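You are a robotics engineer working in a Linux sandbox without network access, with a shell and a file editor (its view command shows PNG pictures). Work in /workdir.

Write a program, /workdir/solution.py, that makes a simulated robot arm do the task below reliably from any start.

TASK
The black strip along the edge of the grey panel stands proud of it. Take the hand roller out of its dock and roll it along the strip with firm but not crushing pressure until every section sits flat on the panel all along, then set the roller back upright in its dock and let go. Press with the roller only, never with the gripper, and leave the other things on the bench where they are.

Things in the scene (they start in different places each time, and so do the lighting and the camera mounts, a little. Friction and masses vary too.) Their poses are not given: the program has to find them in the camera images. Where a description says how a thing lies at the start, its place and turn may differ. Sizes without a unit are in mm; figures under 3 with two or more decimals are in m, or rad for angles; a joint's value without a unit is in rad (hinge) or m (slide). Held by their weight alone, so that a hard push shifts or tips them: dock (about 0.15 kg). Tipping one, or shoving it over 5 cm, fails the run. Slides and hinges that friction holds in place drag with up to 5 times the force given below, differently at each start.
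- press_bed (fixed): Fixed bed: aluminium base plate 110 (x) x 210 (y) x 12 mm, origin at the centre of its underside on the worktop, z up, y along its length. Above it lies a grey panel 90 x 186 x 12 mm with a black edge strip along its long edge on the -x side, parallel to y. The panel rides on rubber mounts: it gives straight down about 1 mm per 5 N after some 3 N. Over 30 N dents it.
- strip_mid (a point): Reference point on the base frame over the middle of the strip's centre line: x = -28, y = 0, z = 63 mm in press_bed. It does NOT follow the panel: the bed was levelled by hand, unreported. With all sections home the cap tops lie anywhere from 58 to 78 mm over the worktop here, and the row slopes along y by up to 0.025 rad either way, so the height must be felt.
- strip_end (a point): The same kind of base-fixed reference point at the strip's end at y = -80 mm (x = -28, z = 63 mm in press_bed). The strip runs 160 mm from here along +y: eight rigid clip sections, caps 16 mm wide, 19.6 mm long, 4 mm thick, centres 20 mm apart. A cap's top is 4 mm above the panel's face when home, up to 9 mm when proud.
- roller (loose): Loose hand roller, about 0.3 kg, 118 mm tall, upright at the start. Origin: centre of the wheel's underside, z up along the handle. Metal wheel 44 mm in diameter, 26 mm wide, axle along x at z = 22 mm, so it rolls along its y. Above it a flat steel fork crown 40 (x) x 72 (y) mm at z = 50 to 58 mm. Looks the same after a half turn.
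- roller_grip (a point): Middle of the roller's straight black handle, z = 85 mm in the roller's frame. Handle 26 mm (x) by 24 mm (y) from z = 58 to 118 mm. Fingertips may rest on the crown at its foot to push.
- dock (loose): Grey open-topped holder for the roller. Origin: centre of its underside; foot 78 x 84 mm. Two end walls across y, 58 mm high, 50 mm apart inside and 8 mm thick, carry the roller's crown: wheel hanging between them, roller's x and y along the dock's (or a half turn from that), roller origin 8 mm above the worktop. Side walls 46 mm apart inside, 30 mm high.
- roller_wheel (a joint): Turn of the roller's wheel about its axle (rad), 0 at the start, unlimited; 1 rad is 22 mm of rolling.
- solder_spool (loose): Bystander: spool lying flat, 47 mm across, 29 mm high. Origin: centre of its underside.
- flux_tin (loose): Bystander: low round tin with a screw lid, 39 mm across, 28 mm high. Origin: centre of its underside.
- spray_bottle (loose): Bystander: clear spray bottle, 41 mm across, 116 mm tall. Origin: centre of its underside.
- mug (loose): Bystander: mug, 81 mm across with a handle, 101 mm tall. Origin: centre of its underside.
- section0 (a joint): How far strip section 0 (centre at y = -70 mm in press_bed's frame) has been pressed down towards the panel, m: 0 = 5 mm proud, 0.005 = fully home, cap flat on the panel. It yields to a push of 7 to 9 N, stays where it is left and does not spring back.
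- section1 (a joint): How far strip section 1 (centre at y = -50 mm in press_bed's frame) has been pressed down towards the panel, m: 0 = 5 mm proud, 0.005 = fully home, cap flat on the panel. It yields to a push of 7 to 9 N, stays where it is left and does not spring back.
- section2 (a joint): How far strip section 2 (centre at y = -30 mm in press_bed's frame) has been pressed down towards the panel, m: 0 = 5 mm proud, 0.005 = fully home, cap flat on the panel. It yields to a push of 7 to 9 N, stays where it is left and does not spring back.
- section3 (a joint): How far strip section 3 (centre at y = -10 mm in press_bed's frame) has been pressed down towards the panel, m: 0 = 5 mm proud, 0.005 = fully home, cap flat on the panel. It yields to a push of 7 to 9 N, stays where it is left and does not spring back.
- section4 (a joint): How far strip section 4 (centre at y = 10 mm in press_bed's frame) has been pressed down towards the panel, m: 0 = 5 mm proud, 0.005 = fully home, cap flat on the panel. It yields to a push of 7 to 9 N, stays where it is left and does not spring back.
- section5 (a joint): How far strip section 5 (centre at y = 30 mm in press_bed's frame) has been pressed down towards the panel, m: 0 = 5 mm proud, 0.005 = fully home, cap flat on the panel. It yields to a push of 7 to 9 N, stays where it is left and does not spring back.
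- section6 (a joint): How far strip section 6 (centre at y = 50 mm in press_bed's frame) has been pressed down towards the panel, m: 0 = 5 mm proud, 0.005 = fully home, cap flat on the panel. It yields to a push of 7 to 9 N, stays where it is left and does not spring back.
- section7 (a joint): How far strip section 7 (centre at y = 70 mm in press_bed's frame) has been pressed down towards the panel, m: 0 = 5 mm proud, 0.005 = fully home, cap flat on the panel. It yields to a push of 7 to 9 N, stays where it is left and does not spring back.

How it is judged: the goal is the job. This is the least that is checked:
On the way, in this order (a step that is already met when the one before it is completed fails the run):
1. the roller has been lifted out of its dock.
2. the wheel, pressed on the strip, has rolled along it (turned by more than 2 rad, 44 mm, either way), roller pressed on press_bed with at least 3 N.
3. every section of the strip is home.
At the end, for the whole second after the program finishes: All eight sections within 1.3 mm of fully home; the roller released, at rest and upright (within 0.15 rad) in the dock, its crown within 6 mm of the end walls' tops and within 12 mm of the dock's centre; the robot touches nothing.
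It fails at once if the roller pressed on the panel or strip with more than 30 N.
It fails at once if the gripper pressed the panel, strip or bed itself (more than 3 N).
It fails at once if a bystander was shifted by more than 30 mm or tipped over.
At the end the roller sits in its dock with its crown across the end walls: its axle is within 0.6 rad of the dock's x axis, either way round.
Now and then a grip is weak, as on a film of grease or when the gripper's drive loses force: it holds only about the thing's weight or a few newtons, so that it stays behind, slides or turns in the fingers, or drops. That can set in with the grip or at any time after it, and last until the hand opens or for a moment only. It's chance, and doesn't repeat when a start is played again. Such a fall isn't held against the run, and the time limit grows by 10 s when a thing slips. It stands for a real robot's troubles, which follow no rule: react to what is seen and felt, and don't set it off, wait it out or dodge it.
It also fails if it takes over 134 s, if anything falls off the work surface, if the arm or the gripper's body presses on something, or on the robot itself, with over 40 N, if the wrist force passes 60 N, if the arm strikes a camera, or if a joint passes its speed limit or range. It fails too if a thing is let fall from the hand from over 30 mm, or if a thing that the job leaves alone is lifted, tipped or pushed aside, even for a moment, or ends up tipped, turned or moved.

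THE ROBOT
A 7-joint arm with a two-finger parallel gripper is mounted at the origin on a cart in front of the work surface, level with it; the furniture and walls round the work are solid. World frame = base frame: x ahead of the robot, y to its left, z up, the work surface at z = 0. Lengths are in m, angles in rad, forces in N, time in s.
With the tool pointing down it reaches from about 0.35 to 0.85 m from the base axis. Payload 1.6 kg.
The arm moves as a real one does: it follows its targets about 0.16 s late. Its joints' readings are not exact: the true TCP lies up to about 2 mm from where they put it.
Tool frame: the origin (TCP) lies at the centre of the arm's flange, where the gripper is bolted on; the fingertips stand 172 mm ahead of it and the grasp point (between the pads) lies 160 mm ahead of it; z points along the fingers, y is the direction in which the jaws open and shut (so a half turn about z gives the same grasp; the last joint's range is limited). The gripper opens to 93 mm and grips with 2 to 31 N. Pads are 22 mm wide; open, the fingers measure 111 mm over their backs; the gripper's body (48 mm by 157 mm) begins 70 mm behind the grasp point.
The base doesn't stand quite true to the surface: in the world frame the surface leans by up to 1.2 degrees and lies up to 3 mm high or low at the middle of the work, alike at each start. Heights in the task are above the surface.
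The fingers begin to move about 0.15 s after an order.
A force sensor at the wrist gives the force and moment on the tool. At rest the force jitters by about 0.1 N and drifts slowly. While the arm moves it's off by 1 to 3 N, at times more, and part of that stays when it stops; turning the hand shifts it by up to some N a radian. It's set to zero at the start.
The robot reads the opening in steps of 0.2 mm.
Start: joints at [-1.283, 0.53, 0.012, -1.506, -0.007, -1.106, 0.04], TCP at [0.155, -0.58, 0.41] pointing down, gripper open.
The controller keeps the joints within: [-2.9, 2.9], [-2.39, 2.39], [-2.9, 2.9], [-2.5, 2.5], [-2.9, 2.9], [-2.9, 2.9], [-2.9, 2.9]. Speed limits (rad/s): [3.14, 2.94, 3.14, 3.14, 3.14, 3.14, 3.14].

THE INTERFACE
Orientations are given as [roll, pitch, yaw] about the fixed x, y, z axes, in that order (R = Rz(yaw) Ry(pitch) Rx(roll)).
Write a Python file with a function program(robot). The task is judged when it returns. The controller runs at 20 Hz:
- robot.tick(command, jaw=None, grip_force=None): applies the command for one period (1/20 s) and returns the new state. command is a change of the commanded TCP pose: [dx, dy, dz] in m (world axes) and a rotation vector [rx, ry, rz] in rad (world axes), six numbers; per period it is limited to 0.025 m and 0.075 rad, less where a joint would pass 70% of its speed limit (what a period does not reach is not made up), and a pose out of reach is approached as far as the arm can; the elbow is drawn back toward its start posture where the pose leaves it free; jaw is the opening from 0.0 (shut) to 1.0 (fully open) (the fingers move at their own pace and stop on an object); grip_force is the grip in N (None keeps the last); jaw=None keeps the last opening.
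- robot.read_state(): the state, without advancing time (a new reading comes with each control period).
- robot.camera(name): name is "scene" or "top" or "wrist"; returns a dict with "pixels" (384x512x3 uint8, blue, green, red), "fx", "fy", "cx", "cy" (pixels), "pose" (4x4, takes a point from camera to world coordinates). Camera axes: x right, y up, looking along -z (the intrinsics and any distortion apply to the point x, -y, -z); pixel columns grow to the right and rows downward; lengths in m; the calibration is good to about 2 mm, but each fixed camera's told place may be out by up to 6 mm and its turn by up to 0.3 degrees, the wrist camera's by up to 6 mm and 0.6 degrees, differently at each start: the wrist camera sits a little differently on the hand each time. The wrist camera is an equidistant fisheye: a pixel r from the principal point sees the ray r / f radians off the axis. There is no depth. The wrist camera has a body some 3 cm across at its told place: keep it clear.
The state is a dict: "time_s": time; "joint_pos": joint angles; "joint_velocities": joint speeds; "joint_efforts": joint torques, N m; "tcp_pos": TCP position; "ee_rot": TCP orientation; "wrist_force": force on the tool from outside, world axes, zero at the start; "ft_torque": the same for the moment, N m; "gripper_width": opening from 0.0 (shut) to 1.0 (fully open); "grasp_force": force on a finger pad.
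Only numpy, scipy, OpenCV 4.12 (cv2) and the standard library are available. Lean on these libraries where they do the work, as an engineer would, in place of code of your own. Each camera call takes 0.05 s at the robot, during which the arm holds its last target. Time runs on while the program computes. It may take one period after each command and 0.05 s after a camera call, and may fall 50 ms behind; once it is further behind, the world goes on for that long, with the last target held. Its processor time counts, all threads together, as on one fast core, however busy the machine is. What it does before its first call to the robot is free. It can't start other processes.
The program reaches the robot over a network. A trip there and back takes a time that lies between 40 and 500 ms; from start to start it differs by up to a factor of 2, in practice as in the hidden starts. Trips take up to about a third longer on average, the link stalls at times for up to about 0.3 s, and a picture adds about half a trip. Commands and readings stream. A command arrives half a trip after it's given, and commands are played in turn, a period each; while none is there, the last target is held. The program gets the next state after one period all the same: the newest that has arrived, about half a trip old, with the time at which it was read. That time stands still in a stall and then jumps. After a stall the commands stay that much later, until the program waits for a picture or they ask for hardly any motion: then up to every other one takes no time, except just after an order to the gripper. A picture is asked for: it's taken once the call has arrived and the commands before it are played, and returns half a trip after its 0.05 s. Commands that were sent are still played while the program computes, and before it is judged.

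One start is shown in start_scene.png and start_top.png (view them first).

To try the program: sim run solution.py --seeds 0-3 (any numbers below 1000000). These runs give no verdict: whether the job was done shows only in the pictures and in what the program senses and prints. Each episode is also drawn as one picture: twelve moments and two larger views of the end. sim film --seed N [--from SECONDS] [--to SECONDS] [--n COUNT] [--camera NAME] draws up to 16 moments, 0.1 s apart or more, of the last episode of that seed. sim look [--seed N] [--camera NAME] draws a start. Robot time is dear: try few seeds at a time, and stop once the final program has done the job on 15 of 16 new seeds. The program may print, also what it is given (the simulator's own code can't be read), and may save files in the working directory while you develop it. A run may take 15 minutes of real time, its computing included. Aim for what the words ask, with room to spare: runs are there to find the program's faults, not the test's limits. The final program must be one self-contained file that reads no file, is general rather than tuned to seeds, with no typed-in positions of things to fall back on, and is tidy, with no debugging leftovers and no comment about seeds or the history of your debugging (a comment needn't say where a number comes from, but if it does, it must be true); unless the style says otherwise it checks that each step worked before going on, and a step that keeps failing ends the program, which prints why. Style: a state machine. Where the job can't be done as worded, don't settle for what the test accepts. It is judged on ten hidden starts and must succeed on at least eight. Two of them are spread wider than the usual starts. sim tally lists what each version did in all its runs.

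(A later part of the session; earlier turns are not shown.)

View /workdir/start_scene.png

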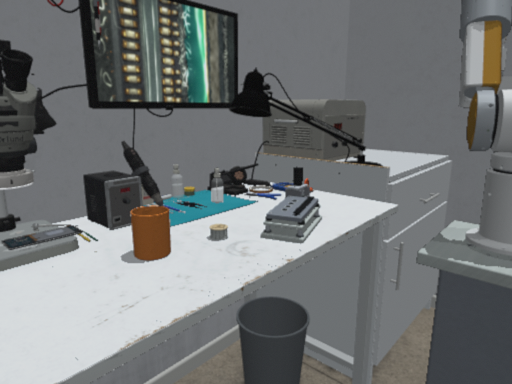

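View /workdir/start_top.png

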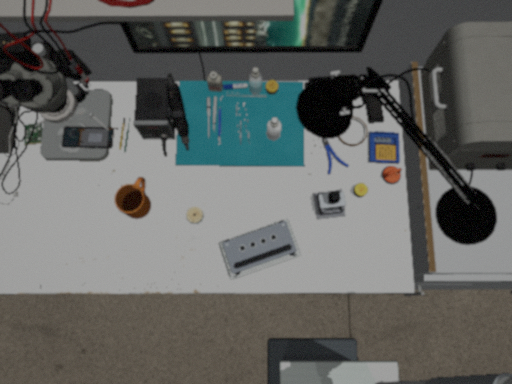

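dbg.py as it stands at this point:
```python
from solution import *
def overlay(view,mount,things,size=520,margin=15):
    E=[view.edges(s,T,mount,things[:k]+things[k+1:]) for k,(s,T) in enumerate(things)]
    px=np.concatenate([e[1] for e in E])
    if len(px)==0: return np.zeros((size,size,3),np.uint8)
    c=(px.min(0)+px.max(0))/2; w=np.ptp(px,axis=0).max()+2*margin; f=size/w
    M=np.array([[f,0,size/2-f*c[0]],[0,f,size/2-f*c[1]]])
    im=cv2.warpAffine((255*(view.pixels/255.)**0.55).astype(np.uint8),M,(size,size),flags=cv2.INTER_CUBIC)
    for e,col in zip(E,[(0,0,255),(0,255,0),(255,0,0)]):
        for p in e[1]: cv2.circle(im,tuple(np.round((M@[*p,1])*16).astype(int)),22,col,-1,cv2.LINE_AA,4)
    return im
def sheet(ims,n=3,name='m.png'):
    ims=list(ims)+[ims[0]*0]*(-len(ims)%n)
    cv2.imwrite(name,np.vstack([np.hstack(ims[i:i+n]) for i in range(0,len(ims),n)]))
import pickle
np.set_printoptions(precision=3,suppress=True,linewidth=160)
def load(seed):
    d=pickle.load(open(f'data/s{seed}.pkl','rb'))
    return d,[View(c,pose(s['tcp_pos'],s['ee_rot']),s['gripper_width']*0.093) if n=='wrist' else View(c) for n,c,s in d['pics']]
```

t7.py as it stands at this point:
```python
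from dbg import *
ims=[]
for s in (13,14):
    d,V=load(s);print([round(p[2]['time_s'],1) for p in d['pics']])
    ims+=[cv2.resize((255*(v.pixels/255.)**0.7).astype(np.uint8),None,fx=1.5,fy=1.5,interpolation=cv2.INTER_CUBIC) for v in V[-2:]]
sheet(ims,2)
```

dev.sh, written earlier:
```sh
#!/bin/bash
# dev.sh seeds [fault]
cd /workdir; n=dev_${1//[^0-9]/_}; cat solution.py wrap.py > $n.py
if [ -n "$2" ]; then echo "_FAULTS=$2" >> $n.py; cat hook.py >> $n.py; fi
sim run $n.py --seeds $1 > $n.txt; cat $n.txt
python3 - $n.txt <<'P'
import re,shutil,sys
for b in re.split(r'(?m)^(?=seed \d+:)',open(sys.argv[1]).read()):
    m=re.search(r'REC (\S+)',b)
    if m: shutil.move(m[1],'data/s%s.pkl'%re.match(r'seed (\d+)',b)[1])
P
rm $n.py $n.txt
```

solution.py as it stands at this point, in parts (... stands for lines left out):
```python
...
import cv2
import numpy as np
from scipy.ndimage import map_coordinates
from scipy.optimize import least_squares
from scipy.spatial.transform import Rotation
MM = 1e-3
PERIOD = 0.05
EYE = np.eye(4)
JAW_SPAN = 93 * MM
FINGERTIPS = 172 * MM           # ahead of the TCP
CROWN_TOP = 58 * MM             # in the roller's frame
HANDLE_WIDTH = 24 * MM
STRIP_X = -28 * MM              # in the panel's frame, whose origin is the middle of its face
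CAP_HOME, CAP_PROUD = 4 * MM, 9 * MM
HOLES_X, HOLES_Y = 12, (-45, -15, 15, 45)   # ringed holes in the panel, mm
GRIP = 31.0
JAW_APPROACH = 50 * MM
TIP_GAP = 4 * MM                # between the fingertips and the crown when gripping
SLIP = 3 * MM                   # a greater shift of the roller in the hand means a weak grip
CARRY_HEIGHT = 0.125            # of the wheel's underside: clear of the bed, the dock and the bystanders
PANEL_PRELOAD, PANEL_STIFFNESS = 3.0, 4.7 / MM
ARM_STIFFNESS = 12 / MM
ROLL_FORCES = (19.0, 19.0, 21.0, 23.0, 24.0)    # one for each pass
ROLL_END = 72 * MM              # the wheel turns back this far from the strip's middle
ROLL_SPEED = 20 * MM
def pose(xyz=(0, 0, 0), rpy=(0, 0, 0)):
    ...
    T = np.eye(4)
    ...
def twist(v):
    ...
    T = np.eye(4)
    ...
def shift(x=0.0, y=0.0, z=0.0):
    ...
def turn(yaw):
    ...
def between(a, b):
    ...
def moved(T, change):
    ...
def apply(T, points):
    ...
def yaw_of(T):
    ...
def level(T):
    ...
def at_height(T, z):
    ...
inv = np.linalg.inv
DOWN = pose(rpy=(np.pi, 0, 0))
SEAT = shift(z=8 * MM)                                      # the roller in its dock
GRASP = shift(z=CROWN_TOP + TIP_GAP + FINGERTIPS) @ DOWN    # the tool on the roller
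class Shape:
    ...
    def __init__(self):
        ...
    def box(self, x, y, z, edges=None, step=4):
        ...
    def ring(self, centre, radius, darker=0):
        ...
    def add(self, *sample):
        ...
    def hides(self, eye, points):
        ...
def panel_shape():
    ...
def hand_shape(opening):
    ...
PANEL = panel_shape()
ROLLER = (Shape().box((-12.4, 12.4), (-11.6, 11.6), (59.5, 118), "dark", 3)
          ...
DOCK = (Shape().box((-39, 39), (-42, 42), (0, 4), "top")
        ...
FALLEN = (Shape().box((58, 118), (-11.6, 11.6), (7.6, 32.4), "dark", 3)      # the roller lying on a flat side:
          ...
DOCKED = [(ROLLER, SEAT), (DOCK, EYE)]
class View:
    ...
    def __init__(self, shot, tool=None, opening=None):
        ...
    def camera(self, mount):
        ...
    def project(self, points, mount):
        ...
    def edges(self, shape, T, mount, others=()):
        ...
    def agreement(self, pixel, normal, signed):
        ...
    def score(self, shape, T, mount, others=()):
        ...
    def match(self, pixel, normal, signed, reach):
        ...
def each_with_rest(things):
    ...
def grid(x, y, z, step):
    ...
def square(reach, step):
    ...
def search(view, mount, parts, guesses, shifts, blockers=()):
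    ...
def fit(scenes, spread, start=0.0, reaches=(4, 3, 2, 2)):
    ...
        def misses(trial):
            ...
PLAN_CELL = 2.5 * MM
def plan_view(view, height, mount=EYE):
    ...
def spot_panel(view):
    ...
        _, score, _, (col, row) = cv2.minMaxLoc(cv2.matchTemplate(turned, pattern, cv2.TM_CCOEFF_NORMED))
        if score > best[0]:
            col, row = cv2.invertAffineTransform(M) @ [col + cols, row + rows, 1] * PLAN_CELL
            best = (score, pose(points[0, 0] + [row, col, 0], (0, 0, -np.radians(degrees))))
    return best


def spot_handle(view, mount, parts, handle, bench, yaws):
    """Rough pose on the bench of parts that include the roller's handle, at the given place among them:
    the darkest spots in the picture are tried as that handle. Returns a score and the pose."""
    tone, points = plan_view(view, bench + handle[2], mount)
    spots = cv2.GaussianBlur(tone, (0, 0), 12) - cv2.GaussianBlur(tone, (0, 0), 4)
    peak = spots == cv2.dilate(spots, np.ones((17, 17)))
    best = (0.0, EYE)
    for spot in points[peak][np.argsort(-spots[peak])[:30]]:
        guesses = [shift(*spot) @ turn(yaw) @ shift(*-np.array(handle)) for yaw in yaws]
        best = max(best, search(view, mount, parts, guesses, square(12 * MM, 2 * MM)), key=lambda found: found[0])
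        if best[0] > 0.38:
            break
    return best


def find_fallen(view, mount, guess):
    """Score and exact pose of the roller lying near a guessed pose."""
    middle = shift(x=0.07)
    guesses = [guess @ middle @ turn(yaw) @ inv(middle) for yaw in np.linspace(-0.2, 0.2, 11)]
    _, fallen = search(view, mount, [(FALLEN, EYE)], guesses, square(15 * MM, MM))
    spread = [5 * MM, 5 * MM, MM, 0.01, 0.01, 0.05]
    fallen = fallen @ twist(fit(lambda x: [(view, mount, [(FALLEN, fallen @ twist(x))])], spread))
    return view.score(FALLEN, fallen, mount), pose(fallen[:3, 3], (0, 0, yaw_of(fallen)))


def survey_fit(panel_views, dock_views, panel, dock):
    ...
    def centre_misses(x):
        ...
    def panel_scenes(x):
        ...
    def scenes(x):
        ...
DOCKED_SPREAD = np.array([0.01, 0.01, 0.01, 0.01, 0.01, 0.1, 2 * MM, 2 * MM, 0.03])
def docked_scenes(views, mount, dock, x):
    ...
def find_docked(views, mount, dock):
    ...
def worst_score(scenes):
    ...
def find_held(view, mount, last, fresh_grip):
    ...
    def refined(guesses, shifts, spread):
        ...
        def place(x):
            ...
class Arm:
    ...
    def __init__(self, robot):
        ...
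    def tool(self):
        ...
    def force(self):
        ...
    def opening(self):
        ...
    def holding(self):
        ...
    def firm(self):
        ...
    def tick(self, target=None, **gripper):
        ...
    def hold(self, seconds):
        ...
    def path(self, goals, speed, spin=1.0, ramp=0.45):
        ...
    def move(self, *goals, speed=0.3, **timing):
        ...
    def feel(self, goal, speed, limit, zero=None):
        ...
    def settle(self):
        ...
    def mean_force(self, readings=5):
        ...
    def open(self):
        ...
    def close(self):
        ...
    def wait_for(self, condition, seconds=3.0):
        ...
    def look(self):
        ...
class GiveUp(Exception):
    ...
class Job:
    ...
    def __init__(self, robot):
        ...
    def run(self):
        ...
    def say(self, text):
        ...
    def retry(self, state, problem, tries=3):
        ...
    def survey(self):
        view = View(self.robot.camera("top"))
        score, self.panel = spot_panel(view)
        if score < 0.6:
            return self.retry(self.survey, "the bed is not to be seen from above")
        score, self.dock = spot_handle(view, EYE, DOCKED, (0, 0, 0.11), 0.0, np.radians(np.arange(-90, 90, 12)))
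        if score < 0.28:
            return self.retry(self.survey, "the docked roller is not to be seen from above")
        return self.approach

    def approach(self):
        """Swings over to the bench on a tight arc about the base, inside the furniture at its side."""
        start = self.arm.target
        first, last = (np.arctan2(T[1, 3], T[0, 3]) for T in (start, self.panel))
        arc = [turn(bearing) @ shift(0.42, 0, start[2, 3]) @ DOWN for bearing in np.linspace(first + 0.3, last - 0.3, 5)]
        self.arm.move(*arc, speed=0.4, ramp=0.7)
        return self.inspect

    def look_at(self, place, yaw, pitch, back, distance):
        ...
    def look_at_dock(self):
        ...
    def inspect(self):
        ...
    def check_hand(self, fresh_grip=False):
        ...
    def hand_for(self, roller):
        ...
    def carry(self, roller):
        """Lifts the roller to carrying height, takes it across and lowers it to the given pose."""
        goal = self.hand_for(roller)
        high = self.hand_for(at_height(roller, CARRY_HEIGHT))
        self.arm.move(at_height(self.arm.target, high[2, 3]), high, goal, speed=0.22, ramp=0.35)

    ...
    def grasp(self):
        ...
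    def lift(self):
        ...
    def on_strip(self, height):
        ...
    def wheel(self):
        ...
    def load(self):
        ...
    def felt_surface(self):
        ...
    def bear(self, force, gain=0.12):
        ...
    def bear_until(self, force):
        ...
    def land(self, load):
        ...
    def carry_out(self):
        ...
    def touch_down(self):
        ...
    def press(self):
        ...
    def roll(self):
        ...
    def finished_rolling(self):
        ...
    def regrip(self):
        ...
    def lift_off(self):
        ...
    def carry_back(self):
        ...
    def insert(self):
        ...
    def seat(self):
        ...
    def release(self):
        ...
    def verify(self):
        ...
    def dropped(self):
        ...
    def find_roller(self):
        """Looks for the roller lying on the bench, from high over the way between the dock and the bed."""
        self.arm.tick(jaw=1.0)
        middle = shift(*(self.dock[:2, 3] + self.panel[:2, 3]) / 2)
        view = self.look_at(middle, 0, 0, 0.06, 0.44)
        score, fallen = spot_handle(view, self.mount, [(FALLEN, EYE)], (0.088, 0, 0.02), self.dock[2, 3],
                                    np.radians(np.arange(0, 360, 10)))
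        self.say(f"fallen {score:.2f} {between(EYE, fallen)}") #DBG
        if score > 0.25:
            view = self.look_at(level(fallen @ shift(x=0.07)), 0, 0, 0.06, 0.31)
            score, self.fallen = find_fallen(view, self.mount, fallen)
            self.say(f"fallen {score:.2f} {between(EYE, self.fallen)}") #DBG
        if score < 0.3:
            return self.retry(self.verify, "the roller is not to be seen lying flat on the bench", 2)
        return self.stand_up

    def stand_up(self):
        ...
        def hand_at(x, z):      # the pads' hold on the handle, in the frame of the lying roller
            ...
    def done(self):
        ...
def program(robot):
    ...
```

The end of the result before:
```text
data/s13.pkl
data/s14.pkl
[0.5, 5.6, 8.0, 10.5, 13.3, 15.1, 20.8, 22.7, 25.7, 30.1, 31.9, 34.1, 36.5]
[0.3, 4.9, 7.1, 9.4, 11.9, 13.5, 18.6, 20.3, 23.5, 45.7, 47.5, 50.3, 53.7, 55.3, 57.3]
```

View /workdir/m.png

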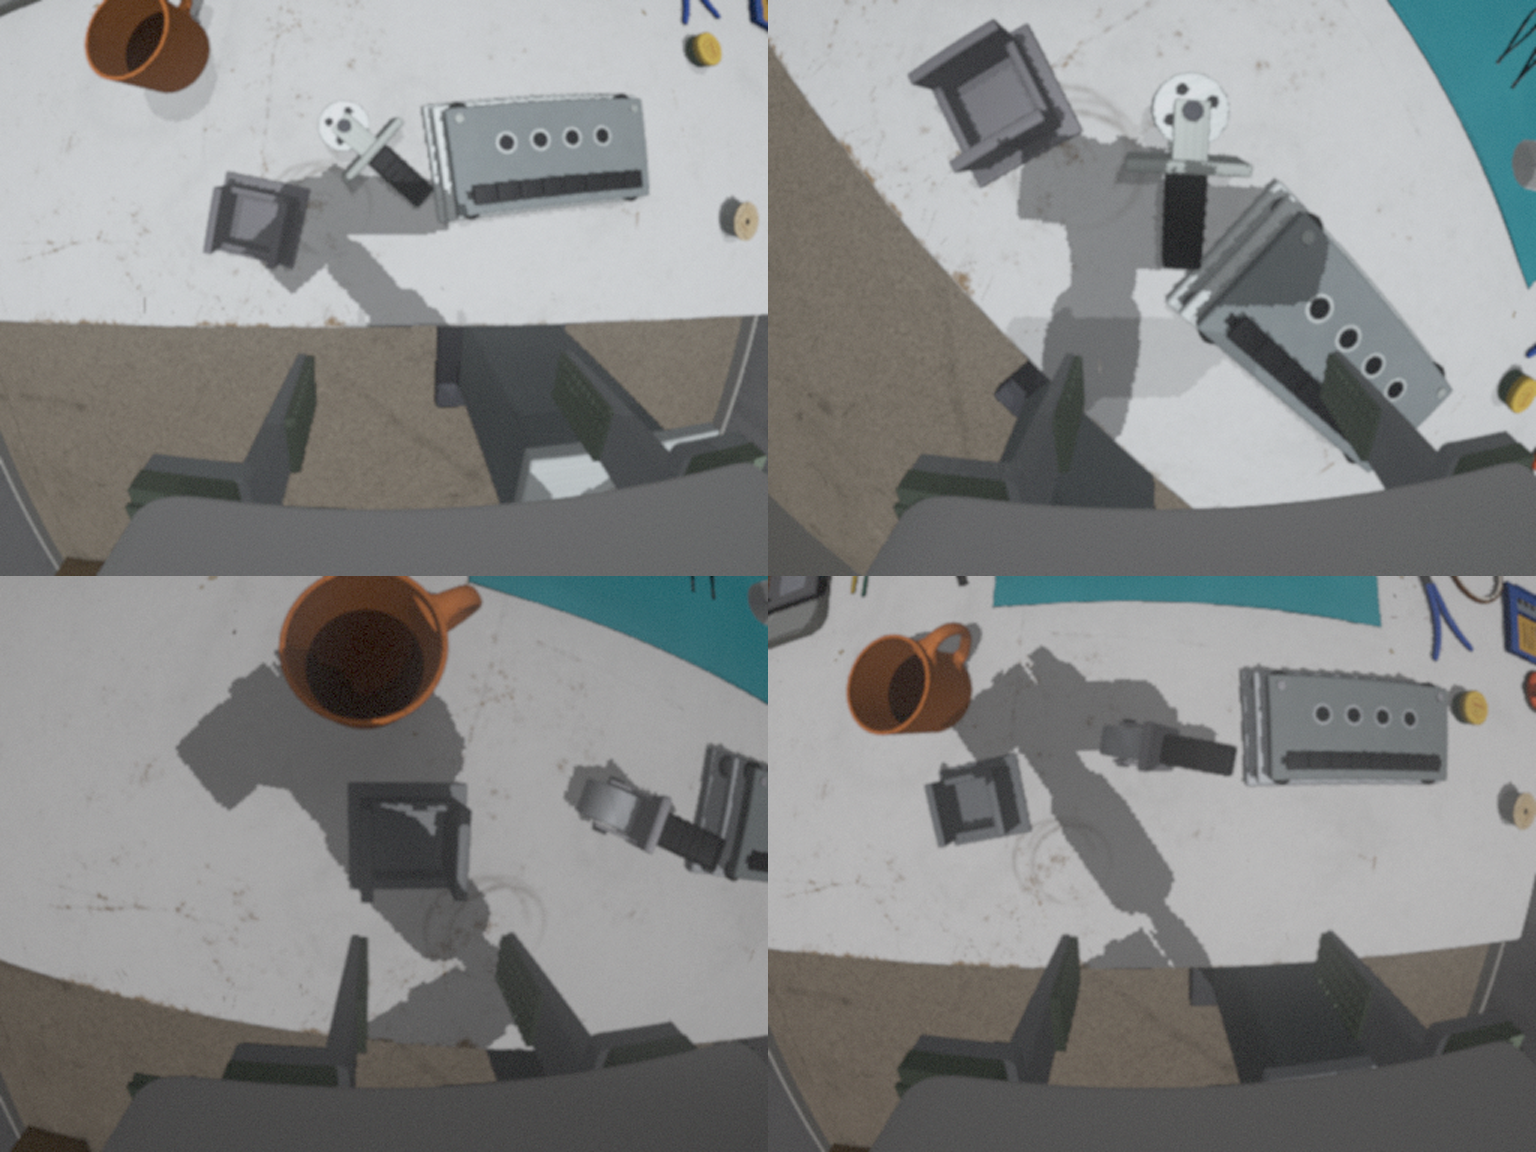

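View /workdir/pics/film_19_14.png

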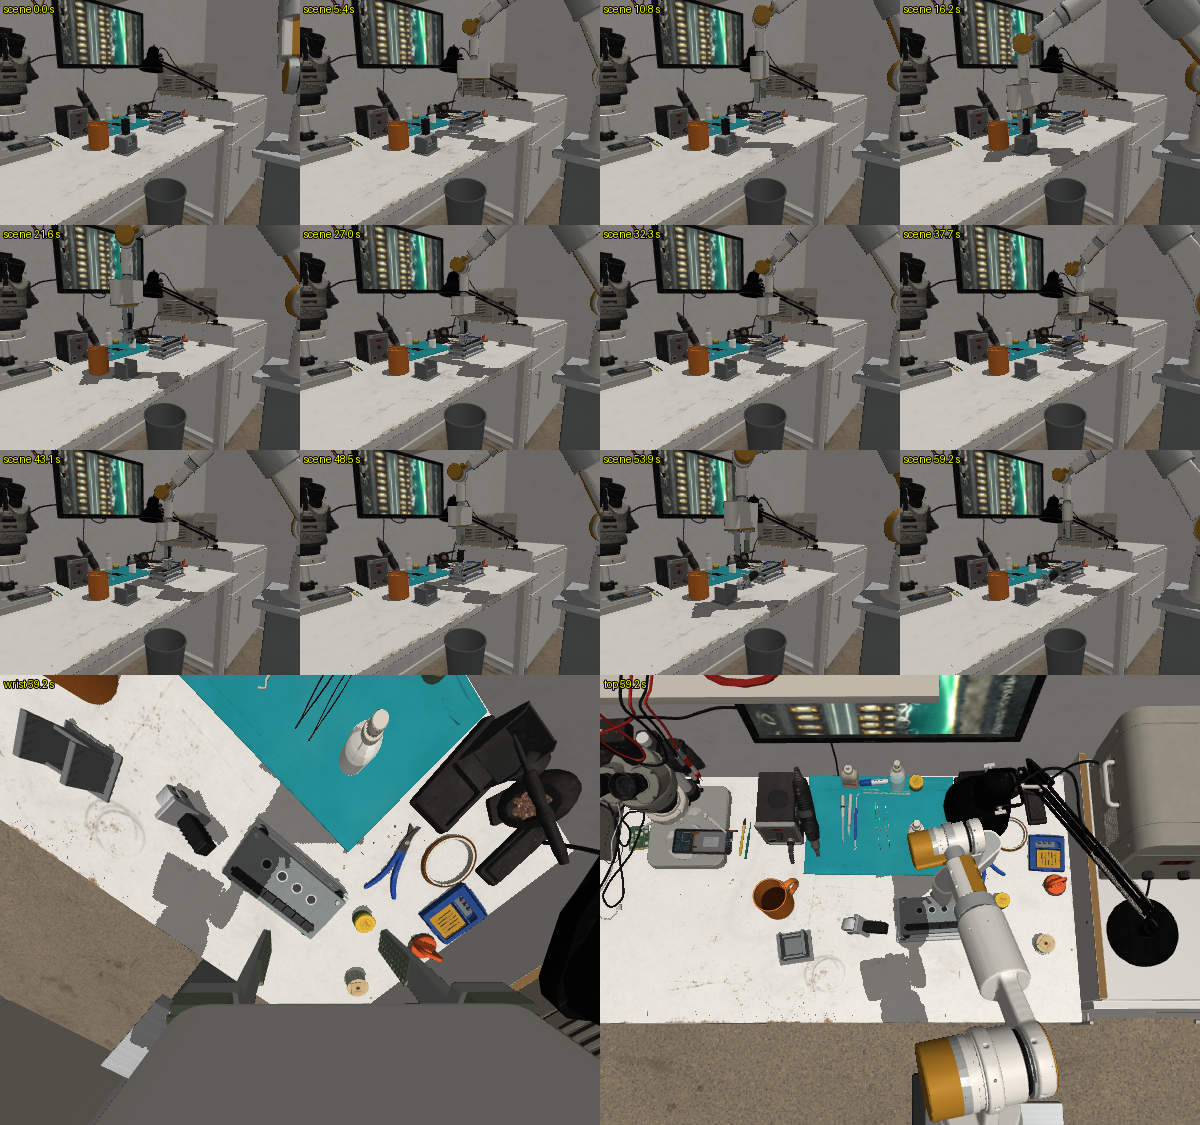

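```bash
cd /workdir; python3 - <<'E'
s=open('solution.py').read()
def rep(a,b,new):
    global s
    i=s.index(a);j=s.index(b,i);s=s[:i]+new+s[j:]
def sub(a,b):
    global s
    assert a in s,a
    s=s.replace(a,b)
rep("def spot_handle","def find_fallen",'''def spot_handle(view, mount, parts, handle, bench, yaws, allowed):
    """Rough pose on the bench of parts that include the roller's handle, at the given place among them.
    The darkest spots among the allowed points are tried as that handle. Returns a score and the pose."""
    tone, points = plan_view(view, bench + handle[2], mount)
    spots = cv2.GaussianBlur(tone, (0, 0), 12) - cv2.GaussianBlur(tone, (0, 0), 4)
    peak = (spots == cv2.dilate(spots, np.ones((17, 17)))) & allowed(points)
    best = (0.0, EYE)
    for spot in points[peak][np.argsort(-spots[peak])[:24]]:
        guesses = [shift(*spot) @ turn(yaw) @ shift(*-np.array(handle)) for yaw in yaws]
        best = max(best, search(view, mount, parts, guesses, square(12 * MM, 2 * MM)), key=lambda found: found[0])
        if best[0] > 0.38:
            break
    return best


''')
sub("np.radians(np.arange(-90, 90, 12)))","np.radians(np.arange(-90, 90, 12)),\n                                       self.off_panel)")
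sub('''    def approach(self):''','''    def off_panel(self, points):
        return (np.abs(apply(inv(self.panel), points))[..., :2] > [0.05, 0.1]).any(-1)

    def approach(self):''')
sub('''        middle = shift(*(self.dock[:2, 3] + self.panel[:2, 3]) / 2)
        view = self.look_at(middle, 0, 0, 0.06, 0.44)
''','''        dock, strip = self.dock[:2, 3], self.on_strip(0)[:2, 3]
        middle = (dock + strip) / 2

        def near_the_way(points):       # and hardly further out than the hand has been working
            near = np.linalg.norm(points[..., :2] - middle, axis=-1) < np.linalg.norm(dock - middle) + 0.1
            return near & (points[..., 0] < max(dock[0], strip[0]) + 0.07) & self.off_panel(points)

        view = self.look_at(shift(*middle), 0, 0, 0.04, 0.44)
''')
sub("np.radians(np.arange(0, 360, 10)))","np.radians(np.arange(0, 360, 10)), near_the_way)")
sub("score > 0.25:\n            view","score > 0.3:\n            view")
open('solution.py','w').write(s)
E
./dev.sh 15 "[('carry_out',22,'drop')]" > o1.txt &
./dev.sh 27 "[('carry_out',22,'drop')]" > o2.txt &
./dev.sh 16 "[('carry_out',18,'drop')]" > o3.txt & wait; cat o[123].txt | grep -v held
```

```text
seed 15: ran (44.18 s, 1.57 s of it while the program computed)
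  peaks (forces smoothed over 0.04 s; joint_speed as a share of its limit): {'wrist_N': 5.09, 'joint_speed': 0.6}
  printed:
       0.0 s  survey
       0.0 s  approach
       3.3 s  inspect
      14.7 s  score 0.53 mount [ 4.4 -0.3 -1.8  5.5 -2.3 -6.4] panel [437.5 250.8  70.4   5.7  14.4   1.4]
      14.7 s  dock [ 415.6  -91.3   -1.9    7.6    6.7 -126.2] roller [ 0.5 -0.7  8.  -0.   0.   8.3]
      14.7 s  grasp
      19.9 s  lift
      21.6 s  carry_out
       [fault on] drop
      23.9 s  touch_down
      24.7 s  the roller has fallen from the hand
      24.7 s  release
      26.6 s  verify
      30.5 s  score 0.05 dock moved [  1.9  12.6  -1.3 -12.2  -1.9   3.3] roller [ 0.6 -1.9  8.   0.  -0.  -1.9]
      30.5 s  the roller is not in its dock
      30.5 s  find_roller
      32.5 s  fallen 0.34 [ 4.97163082e-01 -1.31281040e-01 -1.90338329e-03  0.00000000e+00
      0.00000000e+00  2.96705973e+00]
      35.0 s  fallen 0.21 [ 5.00343449e-01 -1.30124461e-01 -1.78833159e-03  0.00000000e+00
      0.00000000e+00  3.00921597e+00]
      35.0 s  the roller is not to be seen lying flat on the bench
      35.0 s  verify
      38.2 s  score -0.04 dock moved [  0.1   1.2  -7.4  -7.1 -12.4  -0.6] roller [-1.1  1.2  8.   0.  -0.  -6.1]
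      38.2 s  the roller is not in its dock
      38.2 s  find_roller
      40.2 s  fallen 0.35 [ 4.97163082e-01 -1.31281040e-01 -1.90338329e-03  0.00000000e+00
      0.00000000e+00  2.96705973e+00]
      42.7 s  fallen 0.22 [ 5.00312783e-01 -1.30066374e-01 -1.78523630e-03  0.00000000e+00
      0.00000000e+00  3.00974248e+00]
      42.7 s  giving up: the roller is not to be seen lying flat on the bench
    REC /workdir/data/r571843961696.pkl
seed 15 drawn, picture: /workdir/pics/film_22_15.png
1 run
seed 27: ran (45.49 s, 1.69 s of it while the program computed)
  peaks (forces smoothed over 0.04 s; joint_speed as a share of its limit): {'wrist_N': 5.42, 'joint_speed': 0.62}
  printed:
       0.0 s  survey
       0.0 s  approach
       2.8 s  inspect
      14.1 s  score 0.55 mount [-3.6 -2.2  1.6  2.9  5.1 -3.4] panel [465.4  39.   50.7  12.1  10.3 -46.9]
      14.1 s  dock [ 464.8  499.     2.1    3.5    9.1 -242.1] roller [  0.   -0.6   8.    0.    0.  -11. ]
      14.1 s  grasp
      19.3 s  lift
      21.2 s  carry_out
       [fault on] drop
      23.9 s  touch_down
      24.9 s  the roller has fallen from the hand
      24.9 s  release
      26.7 s  verify
      31.0 s  score -0.02 dock moved [  0.9   4.5  -7.4  -8.9 -12.   13.4] roller [-1.5 -2.   8.  -0.   0.  -2.6]
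      31.0 s  the roller is not in its dock
      31.0 s  find_roller
      33.2 s  fallen 0.33 [5.46663082e-01 4.50218960e-01 2.10636927e-03 0.00000000e+00
     0.00000000e+00 2.96705973e+00]
      35.8 s  fallen 0.23 [5.44542045e-01 4.51033056e-01 2.09925956e-03 0.00000000e+00
     0.00000000e+00 2.89825683e+00]
      35.8 s  the roller is not to be seen lying flat on the bench
      35.8 s  verify
      39.1 s  score -0.05 dock moved [  0.9   3.9  -5.5  -5.5 -11.6   5.2] roller [-1.7 -1.1  8.  -0.   0.  -0.9]
      39.1 s  the roller is not in its dock
      39.1 s  find_roller
      41.4 s  fallen 0.32 [5.46663082e-01 4.50218960e-01 2.10636927e-03 0.00000000e+00
     0.00000000e+00 2.96705973e+00]
      44.0 s  fallen 0.23 [5.44815773e-01 4.51623722e-01 2.09312495e-03 0.00000000e+00
     0.00000000e+00 2.90515248e+00]
      44.0 s  giving up: the roller is not to be seen lying flat on the bench
    REC /workdir/data/r561570736958.pkl
seed 27 drawn, picture: /workdir/pics/film_21_27.png
1 run
seed 16: ran (43.31 s, 1.52 s of it while the program computed)
  peaks (forces smoothed over 0.04 s; joint_speed as a share of its limit): {'wrist_N': 4.33, 'joint_speed': 0.46}
  printed:
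       0.0 s  survey
       0.0 s  approach
       3.1 s  inspect
      15.0 s  score 0.49 mount [ 1.   3.  -1.   5.2  5.8 -6.2] panel [ 5.840e+02  1.192e+02  6.230e+01 -4.000e-01  1.020e+01 -2.014e+02]
      15.0 s  dock [5.063e+02 4.854e+02 1.300e+00 3.000e-01 4.800e+00 2.824e+02] roller [-0.1  0.2  8.   0.  -0.  -2.1]
      15.0 s  grasp
      20.8 s  lift
      22.8 s  carry_out
       [fault on] drop
      25.1 s  touch_down
      26.2 s  the roller has fallen from the hand
      26.2 s  release
      28.2 s  verify
      32.5 s  score -0.06 dock moved [-3.7 13.3  0.6 -4.  -1.  -2.8] roller [ 1.4 -1.7  8.  -0.   0.  -0.9]
      32.5 s  the roller is not in its dock
      32.5 s  find_roller
      34.7 s  fallen 0.30 [0.42633692 0.43721896 0.00128564 0.         0.         0.17453293]
      34.7 s  the roller is not to be seen lying flat on the bench
      34.7 s  verify
      39.0 s  score -0.04 dock moved [-3.9 13.5 -0.2 -5.1 -3.3 -1.7] roller [ 1.8 -1.9  8.   0.  -0.   7.5]
      39.0 s  the roller is not in its dock
      39.0 s  find_roller
      41.3 s  fallen 0.30 [ 5.95692951e-01  4.98597773e-01  1.28564157e-03 -0.00000000e+00
     -0.00000000e+00 -2.79252680e+00]
      41.3 s  giving up: the roller is not to be seen lying flat on the bench
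    REC /workdir/data/r558534488119.pkl
seed 16 drawn, picture: /workdir/pics/film_23_16.png
1 run
```

```bash
cd /workdir; cat > t7.py <<'E'
from dbg import *
ims=[]
for s in (15,27,16):
    d,V=load(s)
    ims+=[cv2.resize((255*(v.pixels/255.)**0.7).astype(np.uint8),None,fx=1.5,fy=1.5,interpolation=cv2.INTER_CUBIC) for v in V[-2:]]
sheet(ims,2)
E
python3 t7.py
```

View /workdir/m.png

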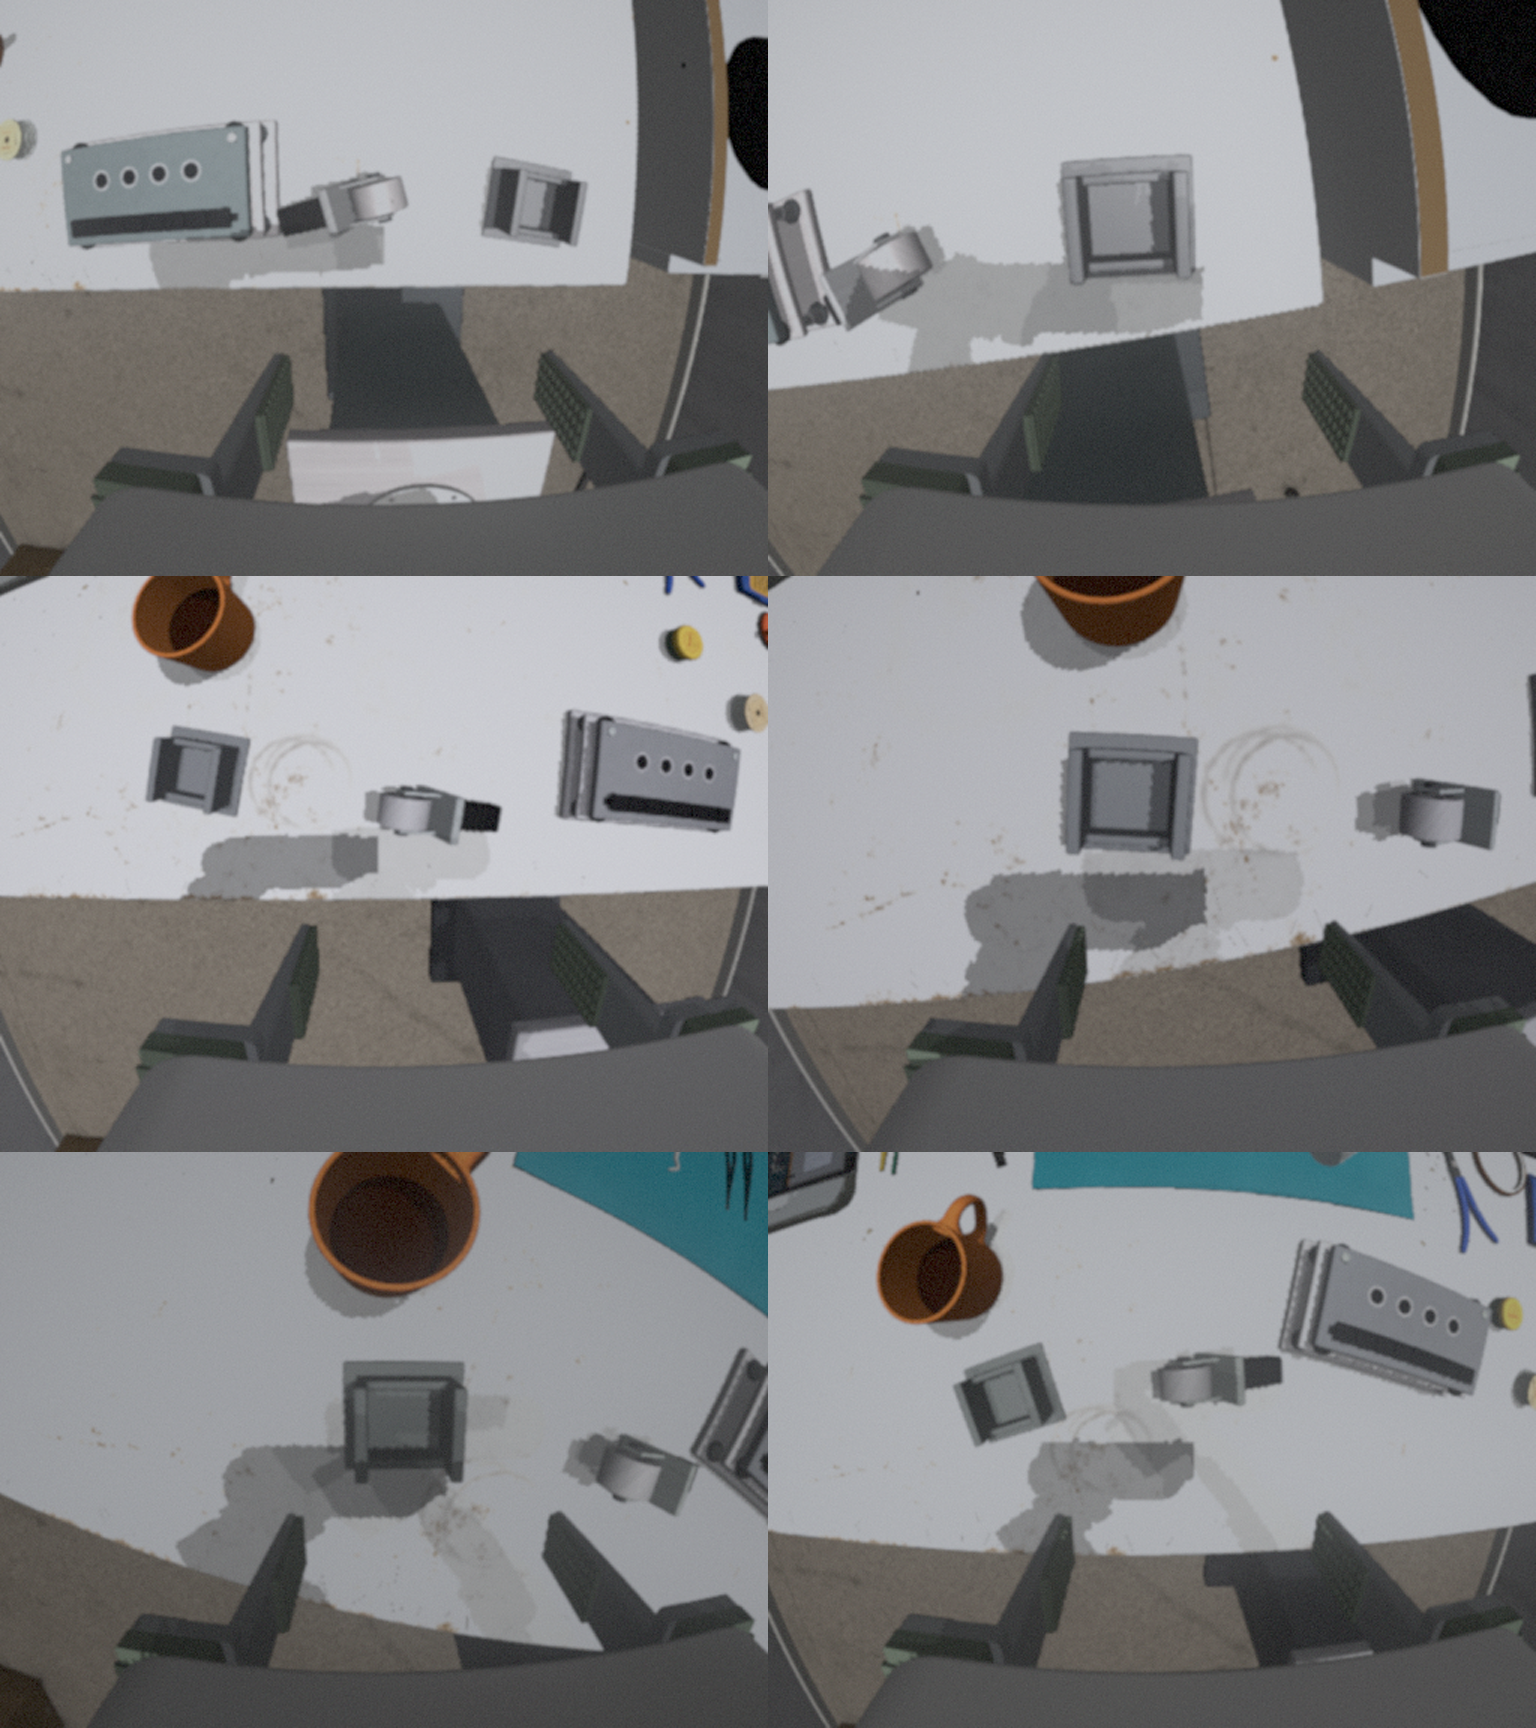

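```bash
cd /workdir; sed -i 's/speed=0.22, ramp=0.35/speed=0.22, ramp=0.5/' solution.py
for s in 26 42 20 46; do ./dev.sh $s > o$s.txt & done; wait; for s in 29 37 25 21; do ./dev.sh $s > o$s.txt & done; wait; cat o{26,42,20,46,29,37,25,21}.txt | grep -vE 's  [a-z_]+$|REC|printed|1 run|drawn'
```

```text
seed 26: ran (63.63 s, 0.68 s of it while the program computed)
  peaks (forces smoothed over 0.04 s; joint_speed as a share of its limit): {'wrist_N': 17.01, 'joint_speed': 0.47}
      13.4 s  score 0.55 mount [ 0.9  3.7  0.8  6.5  1.2 -2.7] panel [567.5 141.6  55.7  14.3   2.6  -6. ]
      13.4 s  dock [ 573.  -103.8   -6.    10.     5.8 -268.2] roller [ 0.2 -0.7  8.   0.  -0.  13.9]
      18.4 s  held 0.55 [ 0.1  0.3 -0.   0.   0.  -0. ] F [-0.8 -0.2  2.8] grip 30.9 23.9
      20.2 s  held 0.58 [ 0.1  0.3  0.   0.   0.  -0. ] F [ 0.1  0.2 -3.1] grip 30.9 23.9
      23.0 s  held 0.54 [ 0.1  0.3 -0.3  0.   0.  -0. ] F [-0.   0.1 -3.1] grip 30.9 23.9
      25.8 s  touch 8.8
      36.6 s  pass 1: 15 to 18 N, bumps 9.1 N, waviness 0.4 mm, caps 4.0 mm over the panel
      44.4 s  pass 2: 17 to 20 N, bumps 0.9 N, waviness 0.4 mm, caps 3.8 mm over the panel
      45.2 s  held 0.55 [ 0.1  0.3 -0.1  0.   0.  -0. ] F [-1.6  0.5 15.8] grip 30.9 23.9
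      47.0 s  held 0.55 [ 0.1  0.3  0.2  0.   0.  -0. ] F [ 0.1  0.5 -3.2] grip 30.9 23.9
      49.6 s  held 0.56 [ 0.1  0.3 -0.5  0.   0.  -0. ] F [-0.2  0.3 -3.2] grip 30.9 23.9
      49.6 s  dock 0.59 0.59 [1. 0. 0. 0. 0. 0.]
      56.7 s  seat [ 0.00339631 -0.00439731 -0.48133956]
      62.1 s  score 0.56 dock moved [-0.   0.1  0.6  2.7  4.2 -2.5] roller [-0.9  1.3  8.   0.   0.  11.6]
      62.1 s  the strip is flat and the roller is back in its dock
seed 42: ran (62.12 s, 0.73 s of it while the program computed)
  peaks (forces smoothed over 0.04 s; joint_speed as a share of its limit): {'wrist_N': 17.72, 'joint_speed': 0.42}
      13.1 s  score 0.55 mount [ 1.4 -0.3 -0.1  1.8  0.  -9.4] panel [ 600.1   68.5   63.4   17.9    1.5 -205. ]
      13.1 s  dock [577.3 382.4   0.6  11.2   6.9 227.5] roller [-0.3 -0.   8.   0.  -0.   1.2]
      18.2 s  held 0.49 [ 0.5  0.7 -0.   0.  -0.  -0. ] F [-1.1 -0.8  2.6] grip 30.8 23.9
      19.9 s  held 0.51 [ 0.5  0.7 -0.5  0.  -0.  -0. ] F [-0.5  0.1 -3.5] grip 30.8 23.9
      23.0 s  held 0.53 [ 0.5  0.7 -0.2  0.  -0.  -0. ] F [-0.  -0.1 -3.2] grip 30.8 23.9
      25.8 s  touch 9.6
      36.5 s  pass 1: 15 to 19 N, bumps 9.3 N, waviness 0.4 mm, caps 4.6 mm over the panel
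      44.3 s  pass 2: 17 to 19 N, bumps 1.0 N, waviness 0.3 mm, caps 4.5 mm over the panel
      45.0 s  held 0.50 [ 0.5  0.7 -0.1  0.  -0.  -0. ] F [-0.8 -0.3 15. ] grip 30.8 23.9
      46.7 s  held 0.49 [ 0.5  0.7 -0.1  0.  -0.  -0. ] F [-0.1  0.1 -3.5] grip 30.8 23.9
      49.5 s  held 0.51 [ 0.5  0.7  0.8  0.  -0.  -0. ] F [ 0.   0.2 -3.2] grip 30.8 23.9
      49.5 s  dock 0.60 0.60 [0. 0. 0. 0. 0. 0.]
      55.3 s  seat [-0.004982    0.01053751  0.88738049]
      60.6 s  score 0.56 dock moved [-0.1  0.1  0.4  0.2 -3.3  0.6] roller [-0.5  1.   8.   0.   0.  -6.7]
      60.6 s  the strip is flat and the roller is back in its dock
seed 20: ran (64.26 s, 0.8 s of it while the program computed)
  peaks (forces smoothed over 0.04 s; joint_speed as a share of its limit): {'wrist_N': 19.01, 'joint_speed': 0.6}
      14.3 s  score 0.50 mount [-1.5 -0.4  1.7  4.2 -2.6 -6.3] panel [428.9 273.3  56.  -11.8  11.3 220.3]
      14.3 s  dock [488.3 -92.2  -2.1  12.1   5.2 387.7] roller [ 0.1 -0.3  8.   0.   0.  -2.8]
      19.4 s  held 0.44 [-0.6  0.8 -0.   0.   0.  -0. ] F [-1.  -1.3  5.6] grip 30.8 23.9
      21.2 s  held 0.49 [-0.6  0.8 -0.6  0.   0.  -0. ] F [-1.  -1.8 -2.6] grip 30.8 23.9
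      24.6 s  held 0.51 [-0.6  0.8 -1.   0.   0.  -0. ] F [-1.1 -1.4 -2.8] grip 30.8 23.9
      27.4 s  touch 9.2
      37.1 s  pass 1: 16 to 20 N, bumps 9.4 N, waviness 0.3 mm, caps 5.1 mm over the panel
      45.0 s  pass 2: 18 to 20 N, bumps 0.9 N, waviness 0.4 mm, caps 5.2 mm over the panel
      45.7 s  held 0.51 [-0.6  0.8 -0.5  0.   0.  -0. ] F [-3.  -1.6 16.5] grip 30.9 23.9
      47.5 s  held 0.49 [-0.6  0.8 -0.4  0.   0.  -0. ] F [-1.2 -1.4 -2.7] grip 30.9 23.9
      50.5 s  held 0.50 [-0.6  0.8 -0.7  0.   0.  -0. ] F [-1.  -1.4 -2.7] grip 30.9 23.9
      50.5 s  dock 0.58 0.58 [0. 0. 0. 0. 0. 0.]
      57.4 s  seat [ 0.00117476 -0.00536322 -0.41942142]
      62.7 s  score 0.50 dock moved [-0.1  0.  -0.3 -1.  -0.1  0.8] roller [  0.4   1.    8.    0.    0.  -10.6]
      62.7 s  the strip is flat and the roller is back in its dock
seed 46: ran (69.87 s, 0.72 s of it while the program computed)
  peaks (forces smoothed over 0.04 s; joint_speed as a share of its limit): {'wrist_N': 18.14, 'joint_speed': 0.43}
      14.8 s  score 0.53 mount [  0.4  -4.4  -0.   -0.7   1.6 -11.8] panel [ 582.7   44.    64.9   24.7   12.1 -308. ]
      14.8 s  dock [507.4 417.7   3.6  11.4   4.6 219.3] roller [-0.3 -0.5  8.   0.   0.  -8.4]
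      20.5 s  held 0.48 [ 0.8  0.1 -0.   0.  -0.  -0. ] F [-0.6 -1.6  1.7] grip 30.8 23.9
      22.6 s  held 0.53 [ 0.8  0.1 -0.3  0.  -0.  -0. ] F [ 0.  -0.6 -3.2] grip 30.8 23.9
      26.0 s  held 0.52 [ 0.8  0.1 -0.9  0.   0.  -0. ] F [-0.1 -0.5 -2.9] grip 30.8 23.9
      29.0 s  touch 9.0
      40.6 s  pass 1: 15 to 20 N, bumps 8.9 N, waviness 0.4 mm, caps 4.7 mm over the panel
      48.5 s  pass 2: 17 to 19 N, bumps 1.0 N, waviness 0.4 mm, caps 4.7 mm over the panel
      49.5 s  held 0.53 [ 0.8  0.1 -0.4  0.   0.  -0. ] F [-1.1 -0.6 14.8] grip 30.8 23.9
      51.4 s  held 0.51 [ 0.8  0.1 -1.7  0.   0.  -0. ] F [-0.1 -0.7 -3.3] grip 30.8 23.9
      54.6 s  held 0.56 [ 0.8  0.1 -1.   0.   0.  -0. ] F [-0.1 -0.5 -3.2] grip 30.8 23.9
      54.6 s  dock 0.52 0.52 [0. 0. 0. 0. 0. 0.]
      62.4 s  seat [ 0.00306731 -0.01108024 -0.93573381]
      68.2 s  score 0.48 dock moved [-0.2  0.3 -0.2  1.3  1.  -6. ] roller [-1.   1.5  8.  -0.   0.  -0.7]
      68.2 s  the strip is flat and the roller is back in its dock
seed 29: ran (63.06 s, 0.73 s of it while the program computed)
  peaks (forces smoothed over 0.04 s; joint_speed as a share of its limit): {'wrist_N': 17.65, 'joint_speed': 0.45}
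      13.2 s  score 0.54 mount [-0.1  1.6 -0.1  6.2  3.2 -8.7] panel [ 593.2   84.6   56.3   11.6   13.8 -431.7]
      13.2 s  dock [589.6 411.8   0.7  10.4   4.6 -94.5] roller [-0.  -0.8  8.   0.  -0.   2.3]
      18.1 s  held 0.50 [-0.1  0.1 -0.   0.   0.  -0. ] F [-1.1  0.2  1.6] grip 30.9 23.9
      19.9 s  held 0.53 [-0.1  0.1 -0.1  0.   0.  -0. ] F [-1.4  0.4 -3.1] grip 30.9 23.9
      23.1 s  held 0.58 [-0.1  0.1  0.1  0.   0.   0. ] F [-0.9  0.6 -3. ] grip 30.9 23.9
      26.3 s  touch 8.0
      37.1 s  pass 1: 15 to 20 N, bumps 9.5 N, waviness 0.4 mm, caps 3.5 mm over the panel
      44.8 s  pass 2: 17 to 20 N, bumps 0.8 N, waviness 0.3 mm, caps 3.5 mm over the panel
      45.6 s  held 0.53 [-0.1  0.1  0.1  0.   0.   0. ] F [-1.5  0.4 14.3] grip 30.9 23.9
      47.4 s  held 0.56 [-0.1  0.1  0.1  0.   0.   0. ] F [-1.3  0.6 -3.3] grip 30.9 23.9
      50.3 s  held 0.54 [-0.1  0.1  0.8  0.   0.  -0. ] F [-1.8  0.4 -3.3] grip 30.9 23.9
      50.3 s  dock 0.50 0.50 [0. 0. 0. 0. 0. 0.]
      56.2 s  seat [-0.00467527  0.0093652   0.92511865]
      61.5 s  score 0.54 dock moved [ 0.   0.2  0.9 -1.   1.2  0.4] roller [-0.3  0.7  8.  -0.  -0.   0.2]
      61.5 s  the strip is flat and the roller is back in its dock
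seed 37: ran (71.81 s, 0.84 s of it while the program computed)
  peaks (forces smoothed over 0.04 s; joint_speed as a share of its limit): {'wrist_N': 19.19, 'joint_speed': 0.49}
      13.5 s  score 0.55 mount [ 1.3 -1.1  4.8  2.3  4.4 -1.6] panel [ 620.8  231.4   54.4    9.6    8.5 -121.4]
      13.5 s  dock [ 442.1  284.4    1.2    7.     5.3 -350.2] roller [-0.  -0.2  8.  -0.   0.  -3.6]
      18.4 s  held 0.57 [ 0.1  0.2 -0.  -0.  -0.  -0. ] F [-0.7 -2.   4.3] grip 31.0 23.9
      20.1 s  held 0.60 [ 0.1  0.2 -0.3 -0.  -0.  -0. ] F [ 0.  -0.6 -2.9] grip 30.9 23.9
      22.8 s  held 0.61 [ 0.1  0.2  0.5 -0.  -0.  -0. ] F [ 0.2 -0.6 -2.6] grip 30.9 23.9
      25.8 s  touch 9.2
      31.7 s  the pressure does not build up
      36.4 s  held 0.54 [-1.4  0.   4.   0.  -0.  -0. ] F [ 0.1 -0.5  9.8] grip 37.3 23.9
      44.6 s  pass 1: 18 to 20 N, bumps 9.2 N, waviness 0.3 mm, caps 3.2 mm over the panel
      52.5 s  pass 2: 17 to 20 N, bumps 0.7 N, waviness 0.3 mm, caps 3.2 mm over the panel
      53.2 s  held 0.55 [-1.4  0.   3.8 -0.  -0.  -0. ] F [-1.3 -1.2 16. ] grip 37.4 23.9
      55.1 s  held 0.56 [-1.4  0.   3.8 -0.  -0.  -0. ] F [ 0.3 -1.  -2.6] grip 36.4 23.9
      57.5 s  held 0.53 [-1.4  0.   3.4 -0.  -0.  -0. ] F [ 0.1 -0.7 -2.5] grip 36.4 23.9
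      57.5 s  dock 0.62 0.61 [1. 0. 0. 0. 0. 0.]
      65.0 s  seat [ 0.009444   -0.00870976 -1.46843664]
      70.2 s  score 0.59 dock moved [-0.2  0.  -0.4 -2.7 -1.   2.5] roller [ 0.7 -0.2  8.  -0.  -0.  -8.6]
      70.2 s  the strip is flat and the roller is back in its dock
seed 25: ran (66.53 s, 0.87 s of it while the program computed)
  peaks (forces smoothed over 0.04 s; joint_speed as a share of its limit): {'wrist_N': 19.75, 'joint_speed': 0.64}
      14.7 s  score 0.54 mount [ 2.5  2.   0.6  1.6 -3.9 -9.4] panel [453.2 168.5  59.9   5.    3.  475.1]
      14.7 s  dock [4.765e+02 4.868e+02 1.800e+00 1.180e+01 1.000e-01 2.285e+02] roller [ 0.5 -0.6  8.  -0.  -0.  -5. ]
      20.2 s  held 0.57 [ 0.2  0.5 -0.   0.   0.  -0. ] F [-0.9 -0.8  3.9] grip 30.8 23.9
      22.1 s  held 0.56 [ 0.2  0.5  0.1  0.   0.  -0. ] F [-0.   0.  -3.5] grip 30.8 23.9
      25.6 s  held 0.54 [ 0.2  0.5 -0.4  0.   0.  -0. ] F [ 0.  -0.1 -3.1] grip 30.8 23.9
      28.6 s  touch 7.7
      38.6 s  pass 1: 16 to 21 N, bumps 9.4 N, waviness 0.4 mm, caps 3.5 mm over the panel
      46.5 s  pass 2: 17 to 19 N, bumps 0.7 N, waviness 0.3 mm, caps 3.5 mm over the panel
      47.4 s  held 0.53 [ 0.2  0.5  0.6  0.   0.  -0. ] F [-0.2 -0.2 15.1] grip 30.8 23.9
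      49.4 s  held 0.53 [ 0.2  0.5  0.3  0.   0.  -0. ] F [-0.1  0.2 -3. ] grip 30.8 23.9
      52.6 s  held 0.58 [ 0.2  0.5  0.9  0.   0.  -0. ] F [ 0.  -0.  -3.2] grip 30.8 23.9
      52.6 s  dock 0.62 0.62 [0. 0. 0. 0. 0. 0.]
      59.0 s  seat [0.00111528 0.01024205 0.87831485]
      64.9 s  score 0.56 dock moved [-0.   0.2  0.6  0.6  2.4 -2. ] roller [ -0.8   0.7   8.    0.   -0.  -17.1]
      64.9 s  the strip is flat and the roller is back in its dock
seed 21: ran (102.22 s, 0.95 s of it while the program computed)
  peaks (forces smoothed over 0.04 s; joint_speed as a share of its limit): {'wrist_N': 17.96, 'joint_speed': 0.64}
      14.6 s  score 0.56 mount [-1.1 -1.8 -1.8  1.6  2.8 -4.9] panel [439.8 203.2  56.4  24.3  11.2 409.3]
      14.6 s  dock [ 568.6  -59.9   -6.4    5.5    8.2 -311.9] roller [ 0.  -0.4  8.  -0.   0.   3.9]
      20.1 s  held 0.55 [ 0.6  0.8 -0.  -0.  -0.  -0. ] F [ 0.1 -0.1 -0.2] grip 5.9 23.9
      22.0 s  held 0.55 [  0.6   0.8 -14.6  -0.   -0.   -0. ] F [-0.2 -0.3 -0. ] grip 5.9 23.9
      22.0 s  the roller slipped as it was lifted
      32.6 s  score 0.57 dock moved [ 0.   0.1  0.7 -0.4 -4.  -0.2] roller [ 0.3  0.2  8.   0.  -0.   0.8]
      38.0 s  held 0.57 [ 0.1  0.9 -0.   0.  -0.  -0. ] F [0.2 0.7 0.1] grip 6.5 23.9
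      39.9 s  held 0.58 [  0.1   0.9 -14.4  -0.   -0.   -0. ] F [ 0.2 -0.1 -0.4] grip 6.5 23.9
      39.9 s  the roller slipped as it was lifted
      50.4 s  score 0.58 dock moved [-0.   0.1 -0.6  0.   1.8 -1.2] roller [-0.7 -0.1  8.  -0.   0.   0.4]
      55.8 s  held 0.55 [ 0.4  1.  -0.   0.  -0.  -0. ] F [0.2 1.1 2.4] grip 30.9 23.9
      57.8 s  held 0.59 [ 0.4  1.   0.2  0.  -0.  -0. ] F [ 0.1  0.4 -2.8] grip 30.9 23.9
      60.9 s  held 0.57 [ 0.4  1.   1.3  0.  -0.  -0. ] F [-0.2 -0.  -2.7] grip 30.9 23.9
      64.0 s  touch 8.5
      74.5 s  pass 1: 16 to 19 N, bumps 9.3 N, waviness 0.4 mm, caps 4.6 mm over the panel
      82.2 s  pass 2: 17 to 20 N, bumps 0.7 N, waviness 0.4 mm, caps 4.6 mm over the panel
      83.1 s  held 0.56 [ 0.4  1.  -0.5 -0.  -0.  -0. ] F [ 0.1 -0.1 15.3] grip 30.9 23.9
      85.0 s  held 0.56 [ 0.4  1.  -0.5 -0.  -0.  -0. ] F [-0.3  0.2 -3. ] grip 30.9 23.9
      88.2 s  held 0.59 [ 0.4  1.   0.3 -0.  -0.  -0. ] F [ 0.2  0.3 -2.5] grip 30.9 23.9
      88.2 s  dock 0.63 0.62 [1. 0. 0. 0. 0. 0.]
      94.8 s  seat [-0.00250515  0.00164293  0.37006621]
     100.6 s  score 0.60 dock moved [ 0.1 -0.1  0.1  0.1  1.2 -1.8] roller [-1.4 -0.2  8.   0.   0.  -2.6]
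     100.6 s  the strip is flat and the roller is back in its dock
```

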